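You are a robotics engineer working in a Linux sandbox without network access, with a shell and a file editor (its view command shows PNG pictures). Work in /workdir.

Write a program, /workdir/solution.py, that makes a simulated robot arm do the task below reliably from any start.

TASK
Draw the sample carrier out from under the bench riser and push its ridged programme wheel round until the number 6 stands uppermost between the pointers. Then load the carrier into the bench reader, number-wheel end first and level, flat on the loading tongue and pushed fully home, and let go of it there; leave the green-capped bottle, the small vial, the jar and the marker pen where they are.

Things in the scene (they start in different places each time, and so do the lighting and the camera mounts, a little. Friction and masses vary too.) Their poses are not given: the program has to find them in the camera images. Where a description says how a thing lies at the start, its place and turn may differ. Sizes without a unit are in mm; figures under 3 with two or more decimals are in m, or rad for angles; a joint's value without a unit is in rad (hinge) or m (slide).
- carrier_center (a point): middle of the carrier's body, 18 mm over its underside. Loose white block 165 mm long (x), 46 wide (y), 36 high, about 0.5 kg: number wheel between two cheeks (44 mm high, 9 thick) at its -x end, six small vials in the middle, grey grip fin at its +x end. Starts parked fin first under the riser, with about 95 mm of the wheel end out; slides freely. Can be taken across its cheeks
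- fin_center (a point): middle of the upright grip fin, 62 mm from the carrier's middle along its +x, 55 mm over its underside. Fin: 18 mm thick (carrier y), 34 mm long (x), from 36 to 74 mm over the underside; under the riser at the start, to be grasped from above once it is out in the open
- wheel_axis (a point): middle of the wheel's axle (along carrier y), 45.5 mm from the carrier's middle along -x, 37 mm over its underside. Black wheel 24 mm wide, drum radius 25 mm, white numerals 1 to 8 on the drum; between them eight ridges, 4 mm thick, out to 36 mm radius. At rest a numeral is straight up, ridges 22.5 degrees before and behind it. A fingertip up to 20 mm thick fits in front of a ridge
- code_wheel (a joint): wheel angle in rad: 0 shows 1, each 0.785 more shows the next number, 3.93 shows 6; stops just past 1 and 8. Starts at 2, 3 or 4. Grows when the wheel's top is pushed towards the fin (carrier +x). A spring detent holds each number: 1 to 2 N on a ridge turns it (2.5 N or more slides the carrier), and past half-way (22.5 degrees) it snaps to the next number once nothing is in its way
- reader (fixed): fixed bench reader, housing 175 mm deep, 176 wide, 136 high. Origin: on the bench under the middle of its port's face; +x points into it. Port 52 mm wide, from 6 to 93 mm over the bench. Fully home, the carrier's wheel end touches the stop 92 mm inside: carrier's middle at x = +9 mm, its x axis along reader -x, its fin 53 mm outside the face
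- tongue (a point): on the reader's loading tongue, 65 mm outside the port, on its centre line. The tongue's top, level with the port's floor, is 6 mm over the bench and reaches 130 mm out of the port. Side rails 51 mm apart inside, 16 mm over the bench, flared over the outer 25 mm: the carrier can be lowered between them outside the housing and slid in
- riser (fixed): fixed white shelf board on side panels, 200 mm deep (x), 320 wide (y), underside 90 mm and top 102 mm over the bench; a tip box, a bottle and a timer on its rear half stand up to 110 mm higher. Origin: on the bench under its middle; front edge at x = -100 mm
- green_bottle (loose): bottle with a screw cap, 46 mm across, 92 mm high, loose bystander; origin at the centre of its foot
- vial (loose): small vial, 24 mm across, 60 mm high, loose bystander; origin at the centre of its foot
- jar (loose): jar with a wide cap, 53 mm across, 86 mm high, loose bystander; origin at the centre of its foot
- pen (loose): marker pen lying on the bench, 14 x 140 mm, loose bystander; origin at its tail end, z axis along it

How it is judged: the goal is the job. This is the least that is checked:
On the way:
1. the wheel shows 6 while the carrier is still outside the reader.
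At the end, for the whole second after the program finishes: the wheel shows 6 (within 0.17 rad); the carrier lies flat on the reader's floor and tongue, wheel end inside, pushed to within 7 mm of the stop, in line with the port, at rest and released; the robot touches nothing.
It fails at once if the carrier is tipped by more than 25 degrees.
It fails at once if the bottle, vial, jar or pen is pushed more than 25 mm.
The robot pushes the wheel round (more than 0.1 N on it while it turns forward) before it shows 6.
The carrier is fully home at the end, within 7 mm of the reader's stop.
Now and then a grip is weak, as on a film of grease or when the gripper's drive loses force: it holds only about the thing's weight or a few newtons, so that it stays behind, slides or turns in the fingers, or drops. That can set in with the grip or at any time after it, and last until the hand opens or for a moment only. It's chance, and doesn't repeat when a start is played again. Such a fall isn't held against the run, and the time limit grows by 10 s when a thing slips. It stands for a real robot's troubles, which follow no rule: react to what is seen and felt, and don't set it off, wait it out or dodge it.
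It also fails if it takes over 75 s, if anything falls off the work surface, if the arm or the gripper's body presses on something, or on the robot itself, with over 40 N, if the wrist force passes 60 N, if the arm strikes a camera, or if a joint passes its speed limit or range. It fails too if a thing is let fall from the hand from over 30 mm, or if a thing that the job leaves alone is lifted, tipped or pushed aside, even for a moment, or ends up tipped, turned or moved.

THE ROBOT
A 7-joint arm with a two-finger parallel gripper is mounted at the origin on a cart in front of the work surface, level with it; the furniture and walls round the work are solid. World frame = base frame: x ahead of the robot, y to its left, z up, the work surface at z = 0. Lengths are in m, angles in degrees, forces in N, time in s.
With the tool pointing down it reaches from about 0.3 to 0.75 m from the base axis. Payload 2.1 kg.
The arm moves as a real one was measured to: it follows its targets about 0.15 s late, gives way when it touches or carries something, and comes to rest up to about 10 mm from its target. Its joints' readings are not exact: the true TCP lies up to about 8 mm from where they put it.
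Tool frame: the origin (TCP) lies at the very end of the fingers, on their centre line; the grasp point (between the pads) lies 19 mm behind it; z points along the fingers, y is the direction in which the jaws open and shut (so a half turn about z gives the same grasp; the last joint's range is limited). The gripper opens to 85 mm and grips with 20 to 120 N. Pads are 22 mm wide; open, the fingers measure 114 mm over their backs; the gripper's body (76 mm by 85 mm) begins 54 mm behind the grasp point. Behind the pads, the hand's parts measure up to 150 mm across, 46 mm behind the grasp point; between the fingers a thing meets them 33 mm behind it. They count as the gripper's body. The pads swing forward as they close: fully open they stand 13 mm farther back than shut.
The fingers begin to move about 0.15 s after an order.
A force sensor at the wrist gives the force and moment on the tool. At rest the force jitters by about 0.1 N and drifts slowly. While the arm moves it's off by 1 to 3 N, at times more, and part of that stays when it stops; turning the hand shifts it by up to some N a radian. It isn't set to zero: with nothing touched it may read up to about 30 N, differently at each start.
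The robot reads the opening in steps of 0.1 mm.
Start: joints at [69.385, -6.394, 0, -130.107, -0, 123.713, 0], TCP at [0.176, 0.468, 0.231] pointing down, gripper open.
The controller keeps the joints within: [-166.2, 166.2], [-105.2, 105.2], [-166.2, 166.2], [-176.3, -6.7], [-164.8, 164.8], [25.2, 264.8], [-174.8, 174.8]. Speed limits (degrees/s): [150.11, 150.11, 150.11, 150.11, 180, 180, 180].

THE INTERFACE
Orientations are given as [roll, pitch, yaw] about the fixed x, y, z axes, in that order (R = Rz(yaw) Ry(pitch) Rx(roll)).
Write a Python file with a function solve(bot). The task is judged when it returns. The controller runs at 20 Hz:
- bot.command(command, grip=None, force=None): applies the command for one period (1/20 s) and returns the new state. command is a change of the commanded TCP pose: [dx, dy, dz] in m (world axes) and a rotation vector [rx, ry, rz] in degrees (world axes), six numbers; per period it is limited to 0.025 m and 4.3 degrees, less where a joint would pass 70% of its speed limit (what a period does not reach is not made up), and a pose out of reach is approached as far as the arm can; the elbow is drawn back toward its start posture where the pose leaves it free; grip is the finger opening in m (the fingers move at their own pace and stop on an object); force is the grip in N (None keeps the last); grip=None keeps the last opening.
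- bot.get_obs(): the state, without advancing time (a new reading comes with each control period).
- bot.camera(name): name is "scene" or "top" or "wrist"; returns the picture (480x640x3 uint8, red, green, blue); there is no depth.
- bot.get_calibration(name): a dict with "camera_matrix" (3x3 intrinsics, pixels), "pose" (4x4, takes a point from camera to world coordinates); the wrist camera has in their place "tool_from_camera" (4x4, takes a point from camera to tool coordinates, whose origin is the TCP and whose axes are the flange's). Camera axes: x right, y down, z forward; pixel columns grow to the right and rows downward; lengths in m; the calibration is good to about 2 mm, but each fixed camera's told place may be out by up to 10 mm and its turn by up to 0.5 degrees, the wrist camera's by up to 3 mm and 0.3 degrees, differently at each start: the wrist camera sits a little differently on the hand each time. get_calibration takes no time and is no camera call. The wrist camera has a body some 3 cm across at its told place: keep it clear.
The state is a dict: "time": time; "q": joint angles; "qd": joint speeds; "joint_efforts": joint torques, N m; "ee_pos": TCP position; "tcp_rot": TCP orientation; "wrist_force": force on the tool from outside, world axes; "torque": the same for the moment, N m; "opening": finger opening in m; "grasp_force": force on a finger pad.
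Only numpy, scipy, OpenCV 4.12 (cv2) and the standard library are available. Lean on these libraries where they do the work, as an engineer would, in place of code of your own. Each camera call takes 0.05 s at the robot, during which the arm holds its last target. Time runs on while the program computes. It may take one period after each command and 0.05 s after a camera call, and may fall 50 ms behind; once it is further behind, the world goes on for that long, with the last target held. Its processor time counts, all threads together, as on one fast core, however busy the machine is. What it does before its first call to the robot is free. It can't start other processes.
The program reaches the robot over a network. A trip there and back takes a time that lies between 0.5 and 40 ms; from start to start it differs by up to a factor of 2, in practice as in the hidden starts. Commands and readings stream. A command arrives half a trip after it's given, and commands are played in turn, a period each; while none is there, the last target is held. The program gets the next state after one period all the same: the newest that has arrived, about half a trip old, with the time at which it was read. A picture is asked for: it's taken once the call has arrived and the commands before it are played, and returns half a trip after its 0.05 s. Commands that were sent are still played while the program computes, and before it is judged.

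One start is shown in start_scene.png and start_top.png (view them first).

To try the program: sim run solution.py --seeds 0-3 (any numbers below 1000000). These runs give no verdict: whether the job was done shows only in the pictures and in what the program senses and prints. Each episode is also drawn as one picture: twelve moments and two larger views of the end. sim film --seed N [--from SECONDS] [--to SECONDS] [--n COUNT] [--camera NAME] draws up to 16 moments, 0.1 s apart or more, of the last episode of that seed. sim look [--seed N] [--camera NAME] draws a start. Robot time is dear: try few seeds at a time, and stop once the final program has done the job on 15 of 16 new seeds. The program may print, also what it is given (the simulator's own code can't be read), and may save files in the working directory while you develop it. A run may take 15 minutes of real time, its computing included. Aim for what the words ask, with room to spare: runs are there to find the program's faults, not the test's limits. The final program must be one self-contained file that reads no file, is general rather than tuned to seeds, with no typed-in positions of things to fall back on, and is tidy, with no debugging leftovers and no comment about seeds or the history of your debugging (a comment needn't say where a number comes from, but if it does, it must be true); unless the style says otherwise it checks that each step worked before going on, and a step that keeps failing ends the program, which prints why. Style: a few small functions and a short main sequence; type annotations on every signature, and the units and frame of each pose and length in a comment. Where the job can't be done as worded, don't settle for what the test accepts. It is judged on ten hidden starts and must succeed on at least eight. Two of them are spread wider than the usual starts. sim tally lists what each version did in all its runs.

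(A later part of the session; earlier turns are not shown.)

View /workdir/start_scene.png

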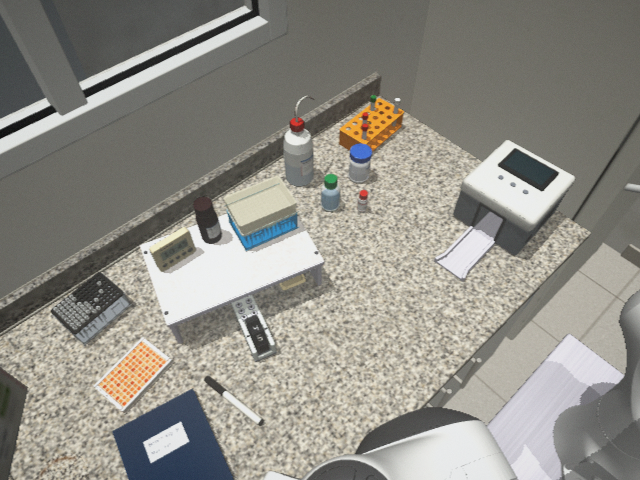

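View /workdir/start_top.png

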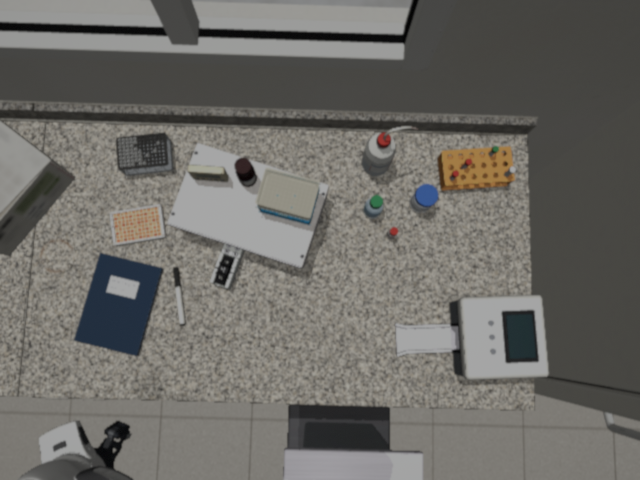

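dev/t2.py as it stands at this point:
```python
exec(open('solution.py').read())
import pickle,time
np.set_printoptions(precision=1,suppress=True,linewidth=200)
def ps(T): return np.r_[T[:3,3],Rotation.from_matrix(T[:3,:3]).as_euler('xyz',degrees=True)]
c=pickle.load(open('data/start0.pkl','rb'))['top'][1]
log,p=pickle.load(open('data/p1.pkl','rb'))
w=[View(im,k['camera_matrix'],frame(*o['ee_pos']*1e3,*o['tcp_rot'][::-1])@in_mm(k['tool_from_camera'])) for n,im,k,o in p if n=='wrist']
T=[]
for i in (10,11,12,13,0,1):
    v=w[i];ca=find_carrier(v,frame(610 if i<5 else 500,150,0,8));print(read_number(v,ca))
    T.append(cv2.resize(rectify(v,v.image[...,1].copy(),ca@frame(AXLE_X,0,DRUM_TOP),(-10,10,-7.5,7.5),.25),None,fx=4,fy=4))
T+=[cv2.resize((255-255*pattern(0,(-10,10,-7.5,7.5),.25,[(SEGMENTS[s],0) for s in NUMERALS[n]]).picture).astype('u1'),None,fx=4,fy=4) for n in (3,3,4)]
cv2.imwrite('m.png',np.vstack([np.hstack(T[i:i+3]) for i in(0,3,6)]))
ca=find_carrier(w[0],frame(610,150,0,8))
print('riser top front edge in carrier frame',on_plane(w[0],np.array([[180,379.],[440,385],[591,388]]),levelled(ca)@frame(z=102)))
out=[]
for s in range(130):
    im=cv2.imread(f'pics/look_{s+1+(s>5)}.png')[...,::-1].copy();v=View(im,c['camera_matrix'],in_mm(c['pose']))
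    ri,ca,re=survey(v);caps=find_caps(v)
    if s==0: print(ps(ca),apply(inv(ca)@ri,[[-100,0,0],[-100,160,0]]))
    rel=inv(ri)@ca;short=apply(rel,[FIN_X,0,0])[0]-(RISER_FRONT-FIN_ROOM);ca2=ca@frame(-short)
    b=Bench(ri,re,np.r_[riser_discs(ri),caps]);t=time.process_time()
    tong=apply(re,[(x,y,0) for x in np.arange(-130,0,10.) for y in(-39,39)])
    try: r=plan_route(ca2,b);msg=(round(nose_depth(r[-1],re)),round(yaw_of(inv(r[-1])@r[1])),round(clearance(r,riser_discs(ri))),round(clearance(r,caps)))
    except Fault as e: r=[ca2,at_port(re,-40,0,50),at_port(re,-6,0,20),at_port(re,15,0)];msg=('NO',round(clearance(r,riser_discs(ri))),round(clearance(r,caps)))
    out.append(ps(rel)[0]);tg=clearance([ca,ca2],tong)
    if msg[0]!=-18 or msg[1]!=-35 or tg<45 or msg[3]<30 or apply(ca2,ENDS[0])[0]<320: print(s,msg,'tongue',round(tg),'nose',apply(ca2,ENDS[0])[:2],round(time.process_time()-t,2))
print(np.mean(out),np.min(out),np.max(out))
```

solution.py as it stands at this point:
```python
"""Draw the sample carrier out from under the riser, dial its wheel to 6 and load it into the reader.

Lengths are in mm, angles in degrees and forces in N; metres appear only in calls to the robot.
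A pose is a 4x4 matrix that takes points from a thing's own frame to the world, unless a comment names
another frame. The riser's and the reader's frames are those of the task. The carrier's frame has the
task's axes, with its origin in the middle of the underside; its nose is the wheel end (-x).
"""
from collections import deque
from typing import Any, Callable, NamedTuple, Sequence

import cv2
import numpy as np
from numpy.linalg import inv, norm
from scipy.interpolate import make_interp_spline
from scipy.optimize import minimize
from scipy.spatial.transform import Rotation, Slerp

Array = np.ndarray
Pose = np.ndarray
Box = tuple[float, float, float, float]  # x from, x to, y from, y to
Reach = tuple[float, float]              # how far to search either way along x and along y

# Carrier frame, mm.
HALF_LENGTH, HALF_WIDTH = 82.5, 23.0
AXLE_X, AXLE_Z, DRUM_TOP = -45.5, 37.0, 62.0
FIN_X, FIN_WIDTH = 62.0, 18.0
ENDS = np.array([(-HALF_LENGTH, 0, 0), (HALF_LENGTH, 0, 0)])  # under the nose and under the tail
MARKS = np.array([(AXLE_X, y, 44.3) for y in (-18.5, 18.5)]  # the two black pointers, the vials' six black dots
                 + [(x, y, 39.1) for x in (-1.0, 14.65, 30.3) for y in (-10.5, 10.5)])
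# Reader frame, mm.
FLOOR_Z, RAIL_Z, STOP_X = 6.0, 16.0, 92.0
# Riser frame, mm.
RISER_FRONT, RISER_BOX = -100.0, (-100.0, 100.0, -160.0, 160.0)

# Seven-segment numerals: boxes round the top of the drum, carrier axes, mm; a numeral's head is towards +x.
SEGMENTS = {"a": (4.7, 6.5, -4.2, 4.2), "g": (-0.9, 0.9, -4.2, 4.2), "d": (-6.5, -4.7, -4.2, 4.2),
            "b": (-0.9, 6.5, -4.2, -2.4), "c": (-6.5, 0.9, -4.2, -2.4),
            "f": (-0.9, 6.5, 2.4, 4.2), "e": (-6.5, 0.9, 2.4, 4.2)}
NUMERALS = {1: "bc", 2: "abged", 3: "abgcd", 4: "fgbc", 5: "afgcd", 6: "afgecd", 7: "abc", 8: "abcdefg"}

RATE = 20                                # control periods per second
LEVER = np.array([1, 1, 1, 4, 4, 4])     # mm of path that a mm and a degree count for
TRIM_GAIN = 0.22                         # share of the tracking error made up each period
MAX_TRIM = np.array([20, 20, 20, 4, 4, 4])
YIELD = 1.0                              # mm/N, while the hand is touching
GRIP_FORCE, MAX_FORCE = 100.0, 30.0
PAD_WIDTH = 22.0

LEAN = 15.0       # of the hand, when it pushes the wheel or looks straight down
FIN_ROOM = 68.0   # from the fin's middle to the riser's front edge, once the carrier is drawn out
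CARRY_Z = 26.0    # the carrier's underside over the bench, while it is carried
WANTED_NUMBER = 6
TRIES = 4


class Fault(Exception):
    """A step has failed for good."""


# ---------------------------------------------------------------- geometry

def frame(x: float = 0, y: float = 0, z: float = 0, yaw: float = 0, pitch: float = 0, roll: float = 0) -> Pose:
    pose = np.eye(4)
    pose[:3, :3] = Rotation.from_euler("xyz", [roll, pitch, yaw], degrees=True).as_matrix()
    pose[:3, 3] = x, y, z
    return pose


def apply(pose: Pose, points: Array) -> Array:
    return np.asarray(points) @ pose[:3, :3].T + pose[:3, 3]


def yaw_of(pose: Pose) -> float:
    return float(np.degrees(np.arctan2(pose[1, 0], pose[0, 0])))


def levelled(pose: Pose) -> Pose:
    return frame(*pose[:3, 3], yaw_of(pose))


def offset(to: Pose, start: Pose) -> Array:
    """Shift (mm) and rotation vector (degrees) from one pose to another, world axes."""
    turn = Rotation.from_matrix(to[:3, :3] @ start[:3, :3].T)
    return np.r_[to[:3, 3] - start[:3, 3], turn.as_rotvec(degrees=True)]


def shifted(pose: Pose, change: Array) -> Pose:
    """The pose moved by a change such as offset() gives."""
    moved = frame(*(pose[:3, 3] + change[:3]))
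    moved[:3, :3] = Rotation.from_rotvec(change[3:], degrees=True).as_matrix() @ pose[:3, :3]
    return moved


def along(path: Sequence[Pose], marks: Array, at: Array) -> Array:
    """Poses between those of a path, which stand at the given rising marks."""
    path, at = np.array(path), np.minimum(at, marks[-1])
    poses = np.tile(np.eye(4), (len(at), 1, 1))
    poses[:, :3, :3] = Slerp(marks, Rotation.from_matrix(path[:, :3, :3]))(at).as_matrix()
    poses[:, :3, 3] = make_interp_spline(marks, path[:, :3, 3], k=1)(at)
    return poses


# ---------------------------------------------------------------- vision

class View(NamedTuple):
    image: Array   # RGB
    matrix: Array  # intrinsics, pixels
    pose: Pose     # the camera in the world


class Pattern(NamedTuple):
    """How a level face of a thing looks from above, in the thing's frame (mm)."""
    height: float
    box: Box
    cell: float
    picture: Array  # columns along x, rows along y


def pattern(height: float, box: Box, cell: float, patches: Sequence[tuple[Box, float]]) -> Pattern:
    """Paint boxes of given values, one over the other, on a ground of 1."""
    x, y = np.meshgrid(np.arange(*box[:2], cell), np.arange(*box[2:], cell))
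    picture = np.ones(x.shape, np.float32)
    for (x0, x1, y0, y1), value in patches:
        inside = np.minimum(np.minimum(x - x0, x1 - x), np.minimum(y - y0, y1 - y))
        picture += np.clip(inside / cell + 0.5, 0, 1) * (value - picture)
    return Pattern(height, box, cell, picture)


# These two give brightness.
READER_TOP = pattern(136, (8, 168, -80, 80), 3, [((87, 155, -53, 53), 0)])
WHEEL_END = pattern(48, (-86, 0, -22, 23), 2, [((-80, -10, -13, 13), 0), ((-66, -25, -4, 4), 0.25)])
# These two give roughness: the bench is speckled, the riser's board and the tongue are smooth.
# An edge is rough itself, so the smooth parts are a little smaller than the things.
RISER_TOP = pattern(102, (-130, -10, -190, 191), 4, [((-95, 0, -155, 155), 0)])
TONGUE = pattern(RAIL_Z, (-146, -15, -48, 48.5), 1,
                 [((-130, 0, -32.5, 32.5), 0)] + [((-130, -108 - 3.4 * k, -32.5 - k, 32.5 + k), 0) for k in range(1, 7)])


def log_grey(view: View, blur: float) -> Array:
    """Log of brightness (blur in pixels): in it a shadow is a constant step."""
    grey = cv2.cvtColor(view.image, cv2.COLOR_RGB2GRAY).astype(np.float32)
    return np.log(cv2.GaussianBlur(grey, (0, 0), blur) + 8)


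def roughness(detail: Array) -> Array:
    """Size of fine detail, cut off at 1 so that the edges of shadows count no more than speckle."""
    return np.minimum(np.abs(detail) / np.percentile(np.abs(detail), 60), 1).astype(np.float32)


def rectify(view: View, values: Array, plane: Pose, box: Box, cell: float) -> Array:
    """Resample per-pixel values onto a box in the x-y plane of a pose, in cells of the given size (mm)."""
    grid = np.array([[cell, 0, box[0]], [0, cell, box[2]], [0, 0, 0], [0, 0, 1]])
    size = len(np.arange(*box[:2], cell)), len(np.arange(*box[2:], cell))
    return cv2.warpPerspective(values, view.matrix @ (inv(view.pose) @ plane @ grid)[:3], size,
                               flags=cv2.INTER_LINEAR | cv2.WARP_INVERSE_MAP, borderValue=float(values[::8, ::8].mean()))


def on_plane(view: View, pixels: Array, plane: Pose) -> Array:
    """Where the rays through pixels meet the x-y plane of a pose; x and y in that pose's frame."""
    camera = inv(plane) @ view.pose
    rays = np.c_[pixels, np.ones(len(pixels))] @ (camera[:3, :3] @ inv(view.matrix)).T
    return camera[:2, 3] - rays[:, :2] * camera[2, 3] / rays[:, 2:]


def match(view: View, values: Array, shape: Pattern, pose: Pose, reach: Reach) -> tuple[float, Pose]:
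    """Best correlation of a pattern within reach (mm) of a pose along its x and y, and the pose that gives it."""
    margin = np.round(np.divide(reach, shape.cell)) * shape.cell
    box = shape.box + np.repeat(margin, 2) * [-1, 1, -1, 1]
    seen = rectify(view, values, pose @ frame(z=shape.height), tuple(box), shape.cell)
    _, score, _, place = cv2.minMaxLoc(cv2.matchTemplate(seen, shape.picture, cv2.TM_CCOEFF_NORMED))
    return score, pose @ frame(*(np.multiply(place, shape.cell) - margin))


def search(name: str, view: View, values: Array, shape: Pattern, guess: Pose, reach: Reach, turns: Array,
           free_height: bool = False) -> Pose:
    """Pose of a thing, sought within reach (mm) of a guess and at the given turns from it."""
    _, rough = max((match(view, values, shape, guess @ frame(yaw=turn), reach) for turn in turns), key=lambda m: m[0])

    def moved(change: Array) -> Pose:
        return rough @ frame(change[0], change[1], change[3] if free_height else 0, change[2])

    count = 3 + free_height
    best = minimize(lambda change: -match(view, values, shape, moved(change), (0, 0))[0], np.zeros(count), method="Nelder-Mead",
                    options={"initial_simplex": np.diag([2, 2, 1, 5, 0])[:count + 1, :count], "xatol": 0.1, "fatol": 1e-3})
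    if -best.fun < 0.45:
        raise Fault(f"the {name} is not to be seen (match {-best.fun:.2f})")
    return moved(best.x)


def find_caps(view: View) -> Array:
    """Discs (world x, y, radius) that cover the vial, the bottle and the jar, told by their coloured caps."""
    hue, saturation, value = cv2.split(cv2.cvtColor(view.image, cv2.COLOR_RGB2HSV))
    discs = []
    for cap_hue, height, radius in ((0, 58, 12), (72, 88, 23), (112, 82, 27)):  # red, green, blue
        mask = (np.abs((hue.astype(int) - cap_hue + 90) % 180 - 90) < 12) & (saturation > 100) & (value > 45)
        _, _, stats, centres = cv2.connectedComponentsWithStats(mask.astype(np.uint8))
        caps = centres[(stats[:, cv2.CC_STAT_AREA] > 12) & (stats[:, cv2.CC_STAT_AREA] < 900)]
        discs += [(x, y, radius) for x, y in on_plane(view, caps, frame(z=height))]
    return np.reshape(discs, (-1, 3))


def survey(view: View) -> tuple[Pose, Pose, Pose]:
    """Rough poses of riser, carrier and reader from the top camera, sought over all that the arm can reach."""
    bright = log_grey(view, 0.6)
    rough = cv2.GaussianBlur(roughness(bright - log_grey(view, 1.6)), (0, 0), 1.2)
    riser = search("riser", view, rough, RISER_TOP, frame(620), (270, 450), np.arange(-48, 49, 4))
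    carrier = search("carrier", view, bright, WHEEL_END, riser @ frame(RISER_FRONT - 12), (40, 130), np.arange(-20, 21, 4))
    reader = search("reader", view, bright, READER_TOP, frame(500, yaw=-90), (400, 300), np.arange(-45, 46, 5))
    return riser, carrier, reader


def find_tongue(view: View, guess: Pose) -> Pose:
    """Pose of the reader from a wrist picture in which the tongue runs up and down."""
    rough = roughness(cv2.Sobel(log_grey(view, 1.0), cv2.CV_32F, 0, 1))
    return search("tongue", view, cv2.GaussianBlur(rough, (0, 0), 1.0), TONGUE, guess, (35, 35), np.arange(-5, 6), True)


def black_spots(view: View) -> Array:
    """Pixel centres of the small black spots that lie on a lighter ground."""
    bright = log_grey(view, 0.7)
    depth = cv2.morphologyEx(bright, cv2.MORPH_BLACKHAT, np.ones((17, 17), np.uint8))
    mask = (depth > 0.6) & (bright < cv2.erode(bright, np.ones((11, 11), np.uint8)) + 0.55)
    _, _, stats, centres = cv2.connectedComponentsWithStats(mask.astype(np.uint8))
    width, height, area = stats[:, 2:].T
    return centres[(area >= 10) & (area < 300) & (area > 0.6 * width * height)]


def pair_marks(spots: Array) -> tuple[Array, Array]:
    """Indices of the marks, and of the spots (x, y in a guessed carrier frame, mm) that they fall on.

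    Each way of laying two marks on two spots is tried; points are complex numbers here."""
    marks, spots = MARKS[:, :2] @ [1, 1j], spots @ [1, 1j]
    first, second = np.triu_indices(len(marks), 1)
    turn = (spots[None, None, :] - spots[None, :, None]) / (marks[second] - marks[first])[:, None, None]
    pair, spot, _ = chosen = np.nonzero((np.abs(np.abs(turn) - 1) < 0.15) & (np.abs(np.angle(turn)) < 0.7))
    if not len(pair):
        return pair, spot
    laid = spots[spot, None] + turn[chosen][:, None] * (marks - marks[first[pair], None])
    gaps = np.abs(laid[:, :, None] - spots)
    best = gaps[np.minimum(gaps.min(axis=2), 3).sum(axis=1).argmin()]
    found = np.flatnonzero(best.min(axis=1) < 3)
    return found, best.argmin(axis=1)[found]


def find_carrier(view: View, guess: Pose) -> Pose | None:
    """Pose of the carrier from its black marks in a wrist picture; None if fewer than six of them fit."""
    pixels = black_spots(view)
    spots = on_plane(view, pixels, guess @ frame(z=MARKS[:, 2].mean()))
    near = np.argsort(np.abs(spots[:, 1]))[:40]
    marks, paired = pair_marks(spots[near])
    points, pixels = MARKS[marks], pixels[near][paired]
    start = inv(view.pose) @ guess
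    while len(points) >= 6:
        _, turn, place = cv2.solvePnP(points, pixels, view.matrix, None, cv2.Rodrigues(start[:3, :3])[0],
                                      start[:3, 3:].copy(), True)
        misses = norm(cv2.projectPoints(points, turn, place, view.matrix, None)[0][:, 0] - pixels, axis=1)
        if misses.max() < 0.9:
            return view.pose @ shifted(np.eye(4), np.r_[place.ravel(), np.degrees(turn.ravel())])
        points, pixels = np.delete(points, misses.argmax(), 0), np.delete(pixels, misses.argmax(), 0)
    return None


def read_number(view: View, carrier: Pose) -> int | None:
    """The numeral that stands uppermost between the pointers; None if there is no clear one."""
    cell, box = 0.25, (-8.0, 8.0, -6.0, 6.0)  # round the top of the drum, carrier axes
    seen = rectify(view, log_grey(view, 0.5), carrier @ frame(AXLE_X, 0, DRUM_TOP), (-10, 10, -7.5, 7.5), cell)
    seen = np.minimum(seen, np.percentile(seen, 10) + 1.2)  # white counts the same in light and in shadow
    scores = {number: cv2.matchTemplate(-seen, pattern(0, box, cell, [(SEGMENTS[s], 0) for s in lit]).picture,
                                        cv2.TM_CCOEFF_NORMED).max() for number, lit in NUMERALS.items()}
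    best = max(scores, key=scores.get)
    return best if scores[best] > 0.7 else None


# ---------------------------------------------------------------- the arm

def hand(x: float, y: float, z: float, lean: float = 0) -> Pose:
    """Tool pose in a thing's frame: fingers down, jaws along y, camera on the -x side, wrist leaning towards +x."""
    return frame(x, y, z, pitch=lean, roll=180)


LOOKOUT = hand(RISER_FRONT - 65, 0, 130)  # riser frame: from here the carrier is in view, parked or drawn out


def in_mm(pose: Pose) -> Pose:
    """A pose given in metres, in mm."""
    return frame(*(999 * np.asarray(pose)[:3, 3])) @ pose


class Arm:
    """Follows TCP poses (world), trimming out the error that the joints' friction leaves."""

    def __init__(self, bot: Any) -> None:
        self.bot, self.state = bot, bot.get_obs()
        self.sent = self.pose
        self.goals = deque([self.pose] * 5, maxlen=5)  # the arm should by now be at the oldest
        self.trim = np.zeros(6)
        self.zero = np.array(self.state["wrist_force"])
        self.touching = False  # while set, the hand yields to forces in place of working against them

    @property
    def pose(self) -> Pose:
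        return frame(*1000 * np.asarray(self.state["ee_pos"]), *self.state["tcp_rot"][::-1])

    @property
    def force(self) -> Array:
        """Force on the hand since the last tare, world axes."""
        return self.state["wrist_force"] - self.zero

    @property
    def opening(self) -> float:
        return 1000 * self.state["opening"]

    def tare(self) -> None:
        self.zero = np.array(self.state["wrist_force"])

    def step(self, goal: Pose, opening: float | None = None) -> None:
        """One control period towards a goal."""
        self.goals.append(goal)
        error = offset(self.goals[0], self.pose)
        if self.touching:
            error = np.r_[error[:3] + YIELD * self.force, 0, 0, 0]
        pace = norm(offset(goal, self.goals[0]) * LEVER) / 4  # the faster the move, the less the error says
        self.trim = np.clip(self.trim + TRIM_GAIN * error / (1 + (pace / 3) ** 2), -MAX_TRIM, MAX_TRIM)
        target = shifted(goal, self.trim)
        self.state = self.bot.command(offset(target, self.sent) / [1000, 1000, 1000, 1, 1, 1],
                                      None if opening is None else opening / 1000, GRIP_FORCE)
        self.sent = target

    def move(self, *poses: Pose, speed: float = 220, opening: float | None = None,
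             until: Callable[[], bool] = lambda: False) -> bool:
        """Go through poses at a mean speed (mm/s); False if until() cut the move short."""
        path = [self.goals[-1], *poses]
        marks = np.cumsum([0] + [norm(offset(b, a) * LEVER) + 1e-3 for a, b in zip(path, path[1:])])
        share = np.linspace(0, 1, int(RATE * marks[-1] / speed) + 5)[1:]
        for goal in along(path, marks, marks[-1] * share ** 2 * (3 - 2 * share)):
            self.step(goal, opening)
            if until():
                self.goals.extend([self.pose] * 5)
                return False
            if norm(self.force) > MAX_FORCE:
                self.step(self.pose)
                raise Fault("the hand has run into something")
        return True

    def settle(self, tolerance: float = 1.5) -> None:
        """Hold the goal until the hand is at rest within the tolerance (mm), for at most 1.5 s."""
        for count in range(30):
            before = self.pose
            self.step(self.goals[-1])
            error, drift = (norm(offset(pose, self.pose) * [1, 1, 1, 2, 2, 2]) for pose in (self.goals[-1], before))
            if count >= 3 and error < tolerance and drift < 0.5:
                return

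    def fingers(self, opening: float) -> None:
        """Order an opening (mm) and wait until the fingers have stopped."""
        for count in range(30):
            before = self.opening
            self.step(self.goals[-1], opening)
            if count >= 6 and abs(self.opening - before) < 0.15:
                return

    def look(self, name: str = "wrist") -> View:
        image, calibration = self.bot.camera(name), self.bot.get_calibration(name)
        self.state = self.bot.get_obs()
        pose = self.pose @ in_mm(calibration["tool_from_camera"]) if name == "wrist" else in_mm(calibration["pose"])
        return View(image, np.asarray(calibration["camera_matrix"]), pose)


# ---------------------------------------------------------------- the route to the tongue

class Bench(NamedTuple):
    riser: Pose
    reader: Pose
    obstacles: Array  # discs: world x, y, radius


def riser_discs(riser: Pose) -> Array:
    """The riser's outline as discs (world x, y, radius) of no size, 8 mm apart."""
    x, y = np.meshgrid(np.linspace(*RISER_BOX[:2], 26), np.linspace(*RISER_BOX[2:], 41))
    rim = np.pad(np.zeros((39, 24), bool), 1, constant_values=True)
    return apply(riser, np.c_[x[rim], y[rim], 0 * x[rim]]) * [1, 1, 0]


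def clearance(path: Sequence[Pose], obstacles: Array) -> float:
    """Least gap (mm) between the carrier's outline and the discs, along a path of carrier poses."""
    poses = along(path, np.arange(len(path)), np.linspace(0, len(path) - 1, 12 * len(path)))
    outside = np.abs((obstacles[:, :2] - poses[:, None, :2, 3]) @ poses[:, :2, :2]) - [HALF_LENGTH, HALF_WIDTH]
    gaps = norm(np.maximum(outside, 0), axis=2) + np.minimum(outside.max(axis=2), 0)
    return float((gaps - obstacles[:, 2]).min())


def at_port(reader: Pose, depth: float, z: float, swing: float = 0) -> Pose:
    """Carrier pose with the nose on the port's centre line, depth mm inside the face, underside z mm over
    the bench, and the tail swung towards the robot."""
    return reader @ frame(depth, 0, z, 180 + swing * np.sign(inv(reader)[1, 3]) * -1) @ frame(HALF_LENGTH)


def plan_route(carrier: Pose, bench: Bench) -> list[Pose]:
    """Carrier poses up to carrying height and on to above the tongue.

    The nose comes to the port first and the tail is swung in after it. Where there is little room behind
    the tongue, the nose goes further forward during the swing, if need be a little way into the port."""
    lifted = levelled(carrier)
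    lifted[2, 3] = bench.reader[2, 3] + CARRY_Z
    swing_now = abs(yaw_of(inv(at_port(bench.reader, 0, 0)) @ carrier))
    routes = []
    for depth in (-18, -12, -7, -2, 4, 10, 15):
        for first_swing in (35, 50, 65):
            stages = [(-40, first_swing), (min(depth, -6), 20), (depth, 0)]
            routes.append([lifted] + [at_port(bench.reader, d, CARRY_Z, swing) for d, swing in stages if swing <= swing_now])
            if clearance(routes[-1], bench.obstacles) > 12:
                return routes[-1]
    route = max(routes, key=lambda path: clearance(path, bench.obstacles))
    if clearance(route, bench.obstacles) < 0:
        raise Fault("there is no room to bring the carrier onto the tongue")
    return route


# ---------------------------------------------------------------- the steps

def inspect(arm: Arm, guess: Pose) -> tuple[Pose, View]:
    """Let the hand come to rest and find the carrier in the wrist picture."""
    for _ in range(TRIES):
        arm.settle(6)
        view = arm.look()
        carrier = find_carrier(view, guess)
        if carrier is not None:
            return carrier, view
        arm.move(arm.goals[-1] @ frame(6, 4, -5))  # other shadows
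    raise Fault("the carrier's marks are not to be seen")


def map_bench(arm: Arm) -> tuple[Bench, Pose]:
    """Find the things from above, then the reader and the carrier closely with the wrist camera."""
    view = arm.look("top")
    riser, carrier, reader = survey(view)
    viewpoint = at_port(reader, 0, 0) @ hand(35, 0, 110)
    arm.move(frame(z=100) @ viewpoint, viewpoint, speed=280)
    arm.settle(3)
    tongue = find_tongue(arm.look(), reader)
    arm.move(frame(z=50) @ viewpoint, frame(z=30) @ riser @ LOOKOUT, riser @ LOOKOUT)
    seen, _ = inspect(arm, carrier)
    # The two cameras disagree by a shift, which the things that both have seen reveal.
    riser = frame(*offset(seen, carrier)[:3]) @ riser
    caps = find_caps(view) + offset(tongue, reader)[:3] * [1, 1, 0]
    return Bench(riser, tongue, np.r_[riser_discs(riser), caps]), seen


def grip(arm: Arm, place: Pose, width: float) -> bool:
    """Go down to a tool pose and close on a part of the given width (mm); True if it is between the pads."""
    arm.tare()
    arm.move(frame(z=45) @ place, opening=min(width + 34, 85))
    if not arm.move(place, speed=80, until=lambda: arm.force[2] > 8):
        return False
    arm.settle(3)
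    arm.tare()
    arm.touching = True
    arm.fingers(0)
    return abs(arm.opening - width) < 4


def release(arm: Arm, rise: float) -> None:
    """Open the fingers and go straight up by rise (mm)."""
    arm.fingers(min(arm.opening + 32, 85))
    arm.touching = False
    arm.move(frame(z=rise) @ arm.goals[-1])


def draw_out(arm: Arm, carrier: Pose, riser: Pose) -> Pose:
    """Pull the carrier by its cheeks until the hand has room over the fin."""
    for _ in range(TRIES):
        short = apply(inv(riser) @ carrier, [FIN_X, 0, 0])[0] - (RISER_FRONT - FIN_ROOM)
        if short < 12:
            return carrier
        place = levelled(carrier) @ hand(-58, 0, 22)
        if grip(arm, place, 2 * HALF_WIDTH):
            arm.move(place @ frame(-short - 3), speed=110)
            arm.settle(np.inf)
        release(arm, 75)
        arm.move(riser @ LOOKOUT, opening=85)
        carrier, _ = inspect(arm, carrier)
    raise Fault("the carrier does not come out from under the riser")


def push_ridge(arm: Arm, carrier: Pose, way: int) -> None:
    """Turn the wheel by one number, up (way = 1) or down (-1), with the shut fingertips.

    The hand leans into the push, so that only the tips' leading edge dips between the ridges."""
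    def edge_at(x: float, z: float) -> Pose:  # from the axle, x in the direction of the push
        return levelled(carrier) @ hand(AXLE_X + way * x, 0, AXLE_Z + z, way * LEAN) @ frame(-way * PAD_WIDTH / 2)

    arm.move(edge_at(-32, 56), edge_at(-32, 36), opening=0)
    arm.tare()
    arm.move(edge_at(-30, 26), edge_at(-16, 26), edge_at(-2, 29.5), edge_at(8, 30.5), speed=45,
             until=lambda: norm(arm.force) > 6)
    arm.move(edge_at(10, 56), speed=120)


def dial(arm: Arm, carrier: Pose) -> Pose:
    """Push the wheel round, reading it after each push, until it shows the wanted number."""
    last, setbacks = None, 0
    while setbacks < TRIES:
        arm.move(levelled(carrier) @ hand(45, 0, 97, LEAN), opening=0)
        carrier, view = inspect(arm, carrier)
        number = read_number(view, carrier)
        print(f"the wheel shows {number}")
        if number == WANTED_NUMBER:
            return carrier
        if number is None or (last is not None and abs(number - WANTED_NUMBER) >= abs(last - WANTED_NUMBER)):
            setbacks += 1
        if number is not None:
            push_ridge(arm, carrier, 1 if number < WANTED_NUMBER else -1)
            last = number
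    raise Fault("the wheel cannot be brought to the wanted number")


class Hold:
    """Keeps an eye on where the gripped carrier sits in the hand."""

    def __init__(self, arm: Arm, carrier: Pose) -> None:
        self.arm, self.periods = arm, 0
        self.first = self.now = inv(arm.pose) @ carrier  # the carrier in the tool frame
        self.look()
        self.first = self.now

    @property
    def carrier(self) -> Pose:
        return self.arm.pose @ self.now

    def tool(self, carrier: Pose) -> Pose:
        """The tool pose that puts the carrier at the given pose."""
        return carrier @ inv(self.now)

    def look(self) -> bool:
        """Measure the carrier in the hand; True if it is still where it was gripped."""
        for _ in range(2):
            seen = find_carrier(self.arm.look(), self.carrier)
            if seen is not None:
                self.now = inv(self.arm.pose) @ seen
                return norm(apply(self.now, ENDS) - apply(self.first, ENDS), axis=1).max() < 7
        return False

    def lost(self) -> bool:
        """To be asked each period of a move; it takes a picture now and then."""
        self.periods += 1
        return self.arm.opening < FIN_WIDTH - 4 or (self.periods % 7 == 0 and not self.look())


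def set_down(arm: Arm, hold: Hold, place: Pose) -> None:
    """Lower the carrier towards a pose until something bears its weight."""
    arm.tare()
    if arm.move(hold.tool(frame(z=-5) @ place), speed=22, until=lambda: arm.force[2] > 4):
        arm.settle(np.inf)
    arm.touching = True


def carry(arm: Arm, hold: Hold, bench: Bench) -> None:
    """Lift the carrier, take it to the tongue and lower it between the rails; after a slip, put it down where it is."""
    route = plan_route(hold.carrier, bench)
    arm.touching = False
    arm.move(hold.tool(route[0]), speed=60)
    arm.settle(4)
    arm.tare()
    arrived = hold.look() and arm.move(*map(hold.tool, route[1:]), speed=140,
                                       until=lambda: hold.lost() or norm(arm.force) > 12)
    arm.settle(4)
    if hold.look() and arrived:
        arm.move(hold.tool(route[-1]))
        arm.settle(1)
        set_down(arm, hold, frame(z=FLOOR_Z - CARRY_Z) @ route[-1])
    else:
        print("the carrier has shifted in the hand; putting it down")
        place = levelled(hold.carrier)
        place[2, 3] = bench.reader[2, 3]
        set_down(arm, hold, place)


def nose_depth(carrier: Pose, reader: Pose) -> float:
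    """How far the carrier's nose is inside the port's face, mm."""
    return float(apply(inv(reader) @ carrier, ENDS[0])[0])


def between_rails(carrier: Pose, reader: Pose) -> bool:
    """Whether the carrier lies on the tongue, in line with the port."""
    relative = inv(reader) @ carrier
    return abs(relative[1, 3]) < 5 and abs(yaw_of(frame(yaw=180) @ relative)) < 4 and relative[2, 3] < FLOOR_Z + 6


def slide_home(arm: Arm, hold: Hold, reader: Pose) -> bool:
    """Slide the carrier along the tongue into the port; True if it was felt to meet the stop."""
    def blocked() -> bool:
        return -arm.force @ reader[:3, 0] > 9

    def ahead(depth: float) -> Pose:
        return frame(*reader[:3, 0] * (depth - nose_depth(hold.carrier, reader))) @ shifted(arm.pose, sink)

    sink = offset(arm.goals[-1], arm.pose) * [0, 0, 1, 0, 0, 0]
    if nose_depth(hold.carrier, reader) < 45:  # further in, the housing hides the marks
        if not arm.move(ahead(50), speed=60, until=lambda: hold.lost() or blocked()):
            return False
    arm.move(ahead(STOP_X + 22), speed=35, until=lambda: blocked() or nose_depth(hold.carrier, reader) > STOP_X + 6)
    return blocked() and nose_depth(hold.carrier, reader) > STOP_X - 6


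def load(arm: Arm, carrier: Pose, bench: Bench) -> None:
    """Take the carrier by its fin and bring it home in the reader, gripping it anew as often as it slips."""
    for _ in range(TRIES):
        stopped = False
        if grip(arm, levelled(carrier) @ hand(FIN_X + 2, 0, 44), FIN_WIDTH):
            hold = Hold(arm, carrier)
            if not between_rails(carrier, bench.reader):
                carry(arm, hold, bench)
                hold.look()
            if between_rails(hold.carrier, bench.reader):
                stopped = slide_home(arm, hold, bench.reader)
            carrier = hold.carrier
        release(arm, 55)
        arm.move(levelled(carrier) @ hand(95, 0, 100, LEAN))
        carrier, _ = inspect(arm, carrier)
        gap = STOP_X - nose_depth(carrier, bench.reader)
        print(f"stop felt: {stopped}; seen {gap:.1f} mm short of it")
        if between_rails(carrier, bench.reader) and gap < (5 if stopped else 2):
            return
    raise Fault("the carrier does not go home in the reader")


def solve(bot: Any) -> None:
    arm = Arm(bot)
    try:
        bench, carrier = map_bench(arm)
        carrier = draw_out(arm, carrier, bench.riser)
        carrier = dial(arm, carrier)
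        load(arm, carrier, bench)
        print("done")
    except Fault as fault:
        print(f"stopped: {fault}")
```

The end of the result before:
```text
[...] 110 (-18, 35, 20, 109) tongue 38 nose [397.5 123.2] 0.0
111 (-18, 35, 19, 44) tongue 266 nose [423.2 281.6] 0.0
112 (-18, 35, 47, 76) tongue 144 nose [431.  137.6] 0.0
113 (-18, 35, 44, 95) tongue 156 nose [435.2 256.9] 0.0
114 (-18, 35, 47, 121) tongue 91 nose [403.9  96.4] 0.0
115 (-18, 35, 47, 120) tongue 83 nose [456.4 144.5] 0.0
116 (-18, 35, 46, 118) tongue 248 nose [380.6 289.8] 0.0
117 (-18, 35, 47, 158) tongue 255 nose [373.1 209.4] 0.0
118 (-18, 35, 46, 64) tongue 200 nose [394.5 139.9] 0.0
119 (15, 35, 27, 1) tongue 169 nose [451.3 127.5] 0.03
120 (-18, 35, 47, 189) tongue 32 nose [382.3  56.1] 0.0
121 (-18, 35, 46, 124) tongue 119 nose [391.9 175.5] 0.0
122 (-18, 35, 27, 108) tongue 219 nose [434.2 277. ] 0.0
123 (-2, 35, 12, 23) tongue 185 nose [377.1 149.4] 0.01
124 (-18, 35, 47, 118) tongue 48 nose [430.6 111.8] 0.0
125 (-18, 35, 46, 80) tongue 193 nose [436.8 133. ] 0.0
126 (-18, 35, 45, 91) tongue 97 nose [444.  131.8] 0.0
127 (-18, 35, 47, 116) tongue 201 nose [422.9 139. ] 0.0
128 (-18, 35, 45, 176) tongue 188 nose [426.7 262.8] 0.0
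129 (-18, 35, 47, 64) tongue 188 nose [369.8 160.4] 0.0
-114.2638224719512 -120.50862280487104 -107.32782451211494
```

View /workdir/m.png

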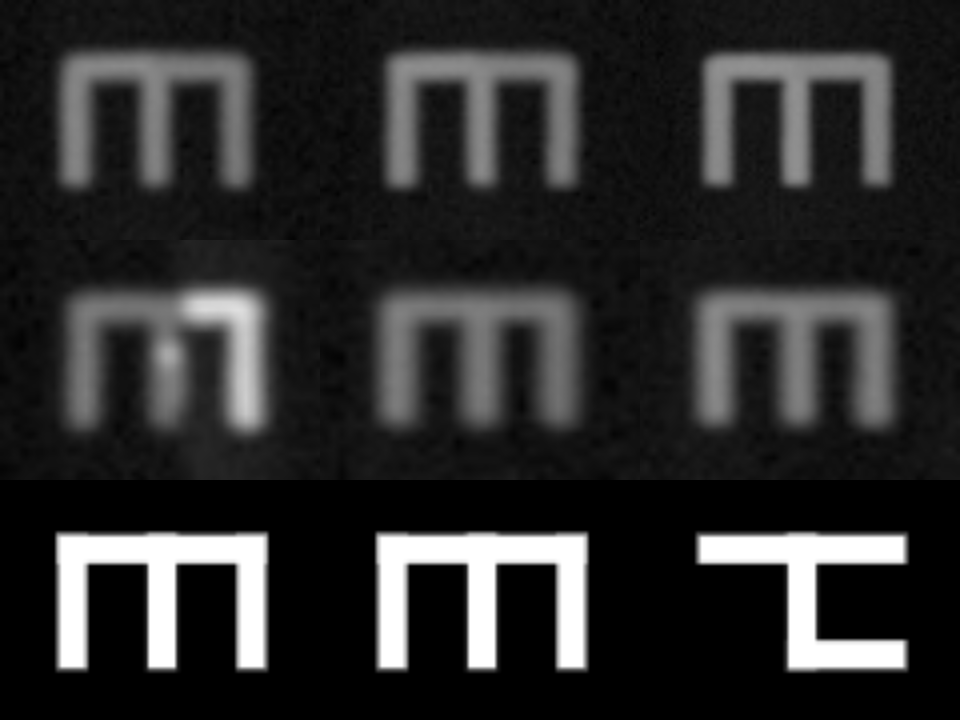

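```bash
cd /workdir; python3 - <<'E'
s=open('solution.py').read()
s=s.replace("(4.7, 6.5,","(4.1, 5.9,").replace("(-6.5, -4.7,","(-5.9, -4.1,").replace("(-0.9, 6.5,","(-0.9, 5.9,").replace("(-6.5, 0.9,","(-5.9, 0.9,")
s=s.replace('''    seen = np.minimum(seen, np.percentile(seen, 10) + 1.2)  # white counts the same in light and in shadow
''','''    seen = cv2.morphologyEx(seen, cv2.MORPH_TOPHAT, np.ones((21, 21), np.uint8))  # takes shadows out
    seen = np.clip(seen / np.percentile(seen, 96), 0.4, 0.85).astype(np.float32)
''')
s=s.replace("pattern(102, (-130, -10,","pattern(102, (-130, -30,")
a=s.index("    routes = []");b=s.index("    route = max(")
s=s[:a]+'''    routes = []
    for depth, first_swing, detour in product((-18, -12, -7, -2, 4, 10, 15), (35, 50), (0, 50, 100)):
        stages = [(-40, first_swing, detour), (-40, first_swing, 0), (min(depth, -6), 20, 0), (depth, 0, 0)]
        routes.append([lifted] + [at_port(bench.reader, d, CARRY_Z, swing, aside)
                                  for d, swing, aside in stages if swing <= swing_now])
        if clearance(routes[-1], bench.obstacles) > 14:
            return routes[-1]
'''+s[b:]
a=s.index("def at_port");b=s.index("def plan_route")
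s=s[:a]+'''def at_port(reader: Pose, depth: float, z: float, swing: float = 0, aside: float = 0) -> Pose:
    """Carrier pose with the nose depth mm inside the port's face and the underside z mm over the bench.
    The tail is swung round the nose, and the nose set aside from the centre line, towards the robot."""
    side = np.sign(inv(reader)[1, 3])
    return reader @ frame(depth, side * aside, z, 180 - side * swing) @ frame(HALF_LENGTH)


'''+s[b:]
s=s.replace("from typing","from itertools import product\nfrom typing").replace("hand(-58, 0, 22)","hand(-58, 0, 25)")
open('solution.py','w').write(s)
t=open('dev/t2.py').read()
t=t.replace("msg[1]!=-35","msg[1]!=35").replace("out.append(ps(rel)[0])","out.append(ps(rel)[[0,1,5]])").replace("print(np.mean(out),np.min(out),np.max(out))","print(np.mean(out,0),np.min(out,0),np.max(out,0));L.sort(key=lambda a:a[0]);print([(round(a[0]),a[1],round(a[3],2)) for a in L[:12]]);cv2.imwrite('m.png',np.vstack([np.hstack([a[2] for a in L[i:i+4]]) for i in(0,4,8)])[...,::-1])")
t=t.replace("out=[]","out=[];L=[];PEN=pattern(10,(-80,80,-16,17),2,[((-80,80,-16,17),.6),((-70,70,-6,6),1),((22,70,-7,7),0)])").replace("    if msg[0]","""    sc,pe=max((match(v,log_grey(v,.6),PEN,frame(550,330,0,y),(150,120)) for y in range(-45,46,4)),key=lambda m:m[0])
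    L.append((clearance([ca,ca2],apply(pe,[(x,0,7) for x in range(-63,64,9)])),s,im[130:420,100:480],sc))
    if msg[0]""")
open('dev/t2.py','w').write(t)
E
OMP_NUM_THREADS=1 OPENBLAS_NUM_THREADS=1 python3 dev/t2.py
```

View /workdir/m.png

```text
3
3
3
3
3
3
riser top front edge in carrier frame [[  8.3 -61.6]
 [ 10.7  66.2]
 [ 11.9 140.4]]
[612.3 159.6   0.    0.    0.   11.2] [[ 13.  -16.1   0. ]
 [ 17.6 143.9   0. ]]
6 (-12, 35, 14, 52) tongue 191 nose [368.1 175.8] 0.06
7 (15, 35, 6, 194) tongue 162 nose [364.6 223.8] 0.12
13 (4, 35, 42, 15) tongue 197 nose [449.3 142.2] 0.07
40 (15, 35, 14, 201) tongue 165 nose [368.7 278.8] 0.08
42 (10, 35, 17, 86) tongue 183 nose [400.7 271.1] 0.08
44 (-2, 50, 16, 92) tongue 197 nose [338.2 257. ] 0.07
48 (15, 35, 11, 160) tongue 155 nose [345.9 217.5] 0.12
52 (15, 35, 14, 41) tongue 150 nose [442.6 310.7] 0.12
54 (-18, 35, 47, 212) tongue 28 nose [361.3 144.2] 0.05
55 (15, 35, 30, 10) tongue 261 nose [473.2 271.9] 0.13
61 ('NO', -4, 48) tongue 149 nose [383.4 210.8] 0.12
70 (-18, 35, 26, 17) tongue 228 nose [375.8 262.4] 0.05
73 (-7, 35, 18, 86) tongue 171 nose [368.8 193. ] 0.06
74 (-18, 35, 46, 142) tongue 17 nose [362.   98.9] 0.05
81 (15, 35, 1, 72) tongue 145 nose [410.3 176.4] 0.13
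84 (15, 35, 13, 56) tongue 154 nose [344.  157.2] 0.13
89 (-18, 35, 47, 63) tongue 38 nose [401.2 138.3] 0.06
90 (15, 35, 4, 103) tongue 167 nose [346.4 189.6] 0.13
94 (-2, 50, 6, 49) tongue 202 nose [376.4 142.7] 0.13
109 (-18, 50, 20, 23) tongue 306 nose [400.  353.4] 0.06
110 (-18, 35, 22, 109) tongue 38 nose [398.5 123.4] 0.05
119 (15, 35, 28, 2) tongue 169 nose [453.1 127.2] 0.12
120 (-18, 35, 46, 187) tongue 32 nose [384.8  56.7] 0.05
123 (-18, 35, 19, 20) tongue 185 nose [379.4 150.9] 0.05
[-116.    -0.1    0.2] [-122.3  -23.1   -4. ] [-109.5   24.8    4. ]
[(-30, 5, 0.66), (-30, 69, 0.65), (-30, 27, 0.63), (-30, 34, 0.65), (-30, 35, 0.64), (-4, 50, 0.74), (5, 65, 0.72), (18, 17, 0.68), (32, 10, 0.88), (33, 85, 0.88), (51, 97, 0.84), (53, 37, 0.86)]
```

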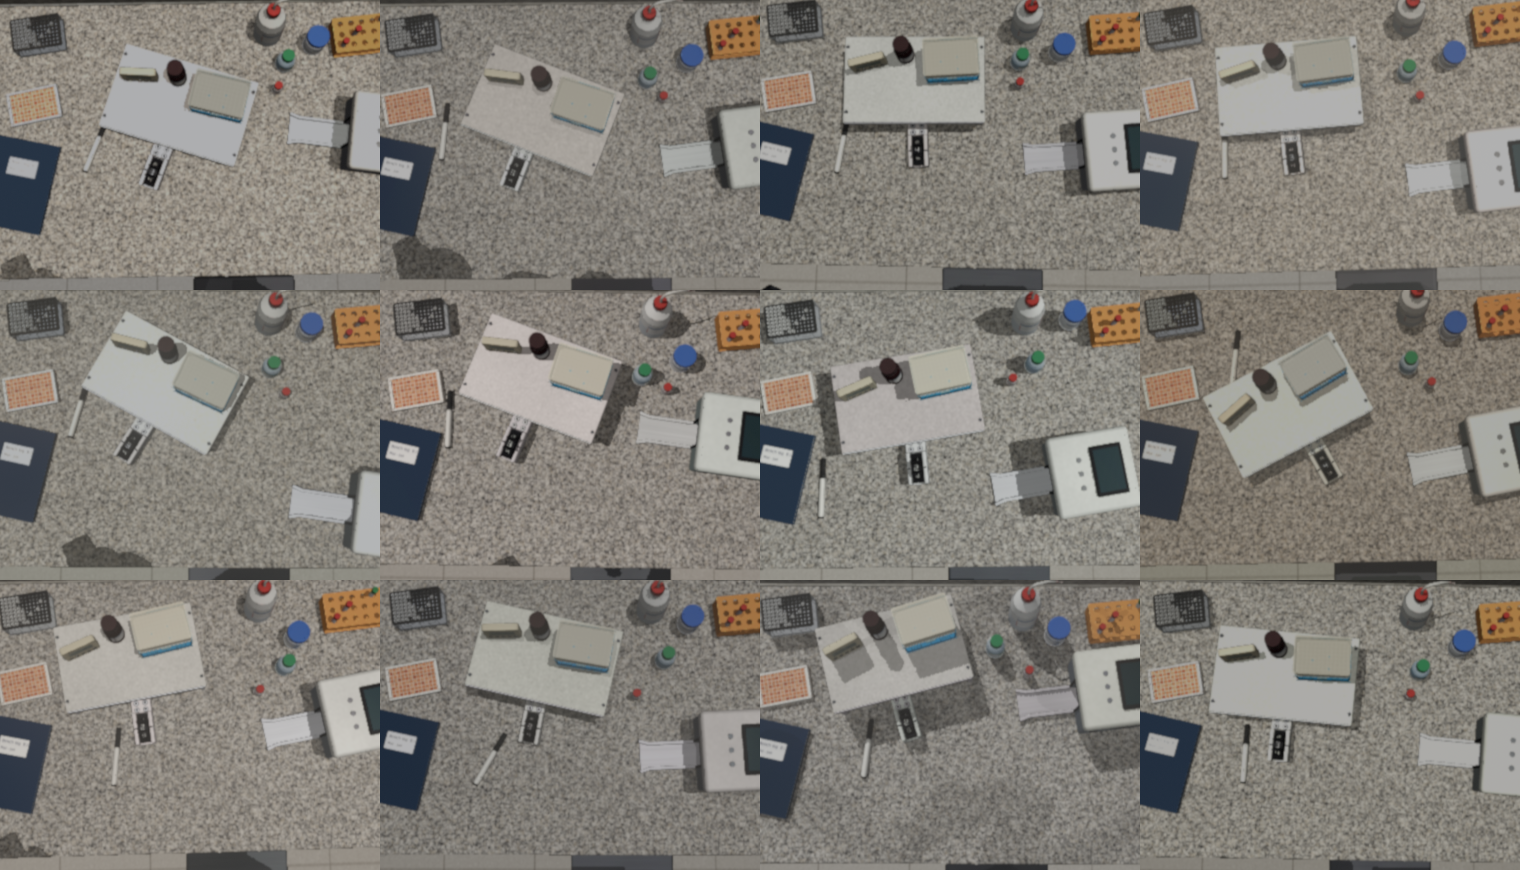

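```bash
cd /workdir; sed -i 's/\[((-95, 0, -155, 155), 0)\]/[((-98, 0, -157, 157), 0)]/; s/-2, 4, 10, 15)/-2, 4, 10, 16)/' solution.py
cat > dev/wrap.py <<'E'

# ---- dev logging
import pickle as _pk, time as _tm, sys as _sys
np.set_printoptions(precision=1,suppress=True,linewidth=200)
def ps(T): return np.r_[T[:3,3],Rotation.from_matrix(T[:3,:3]).as_euler('xyz',degrees=True)]
_L=dict(steps=[],views=[],ev=[]);_A=[]
def _now(): return _A[0].state['time']
_i=Arm.__init__
def _init(s,b): _i(s,b);_A[:]=[s]
Arm.__init__=_init
_s=Arm.step
def _step(s,g,o=None):
    _s(s,g,o);_L['steps'].append((s.state,s.goals[0],g,s.trim.copy(),s.force.copy(),s.touching))
Arm.step=_step
_l=Arm.look
def _look(s,n='wrist'):
    v=_l(s,n);_L['views'].append((_now(),n,_sys._getframe(1).f_code.co_name,tuple(v),s.pose));return v
Arm.look=_look
def _trace(n,show=None):
    f=globals()[n]
    def g(*a,**k):
        t=_now();r=f(*a,**k);_L['ev'].append((n,t,_now(),r if n in('find_carrier','find_tongue','survey','plan_route') else None,[x for x in a if isinstance(x,np.ndarray)]))
        if show: print(f'[{t:.1f}-{_now():.1f}] {n}',show(r,a))
        return r
    globals()[n]=g
def _pk_force(t0): 
    F=np.array([s[4] for s in _L['steps'] if s[0]['time']>t0]);return np.abs(F).max(0)
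_trace('find_carrier');_trace('survey');_trace('find_tongue',lambda r,a:(ps(r),ps(a[1])).__repr__().replace('array',''))
_trace('inspect',lambda r,a:ps(r[0]));_trace('grip',lambda r,a:r)
_trace('push_ridge',lambda r,a:_pk_force(_now()-1.8));_trace('plan_route',lambda r,a:(len(r),round(nose_depth(r[-1],a[1].reader)),round(clearance(r,a[1].obstacles))))
_trace('set_down',lambda r,a:str(ps(inv(a[2])@a[1].carrier))+str(a[0].force));_trace('slide_home',lambda r,a:str((r,round(nose_depth(a[1].carrier,a[2]),1)))+str(ps(inv(a[2])@a[1].carrier))+str(a[0].force))
_solve=solve
def solve(bot):
    _L.update(steps=[],views=[],ev=[])
    try: _solve(bot)
    finally:
        n=f'/workdir/data/run_{int(_tm.time()*1000)%10**9}.pkl';_pk.dump(_L,open(n,'wb'));print(n)
E
cat > dev/run.sh <<'E'
cd /workdir; cat solution.py dev/wrap.py $2 > dev/logged.py; sim run dev/logged.py --seeds $1
E
bash dev/run.sh 0
```

```text
seed 0: ran (56.38 s, 0.23 s of it while the program computed)
  peaks (forces smoothed over 0.04 s; joint_speed as a share of its limit): {'wrist_N': 11.9, 'joint_speed': 0.49}
  printed:
    [4.0-4.0] find_tongue (([ 483.2, -135.3,    0.1,    0. ,    0. ,  -83.3]), ([ 481.9, -126.2,    0. ,    0. ,    0. ,  -82.9]))
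    [6.4-7.1] inspect [614.  158.4   6.3  -0.4  -0.2  11. ]
    [7.1-10.1] grip True
    [13.4-14.0] inspect [495.2 134.6   3.6   0.2   2.6  12. ]
    [14.5-15.3] inspect [496.6 132.8   3.5  -1.8   1.   12.2]
    the wheel shows 3
    [15.3-17.8] push_ridge [2.4 1.4 4.3]
    [18.4-19.0] inspect [497.3 132.3   3.6  -2.5  -0.2  12.5]
    the wheel shows 4
    [19.0-21.5] push_ridge [3.  1.4 3.1]
    [22.1-22.8] inspect [497.3 133.    3.3  -1.7  -0.4  12.3]
    the wheel shows 5
    [22.8-25.3] push_ridge [2.5 2.  3.3]
    [25.9-26.4] inspect [497.2 133.1   4.2  -1.6   0.3  12.2]
    the wheel shows 6
    [26.4-29.6] grip True
    [29.7-29.7] plan_route (5, -18, 53)
    [39.8-40.4] set_down [ 1.8  3.1 16.6  0.1 -0.1 -0.2][0.3 2.3 4.8]
    [41.9-43.5] inspect [471.  -34.5  10.3  -1.4   0.9  98.6]
    stop felt: False; seen 111.0 mm short of it
    [43.5-46.7] grip True
    [46.8-49.8] slide_home (True, 88.7)[   6.2   -0.8   11.2   -0.8    2.2 -179. ][-0.2  9.6  2.6]
    stopped: the carrier's marks are not to be seen
    /workdir/data/run_225113314.pkl
seed 0 drawn, picture: /workdir/pics/film_3_0.png
1 run
```

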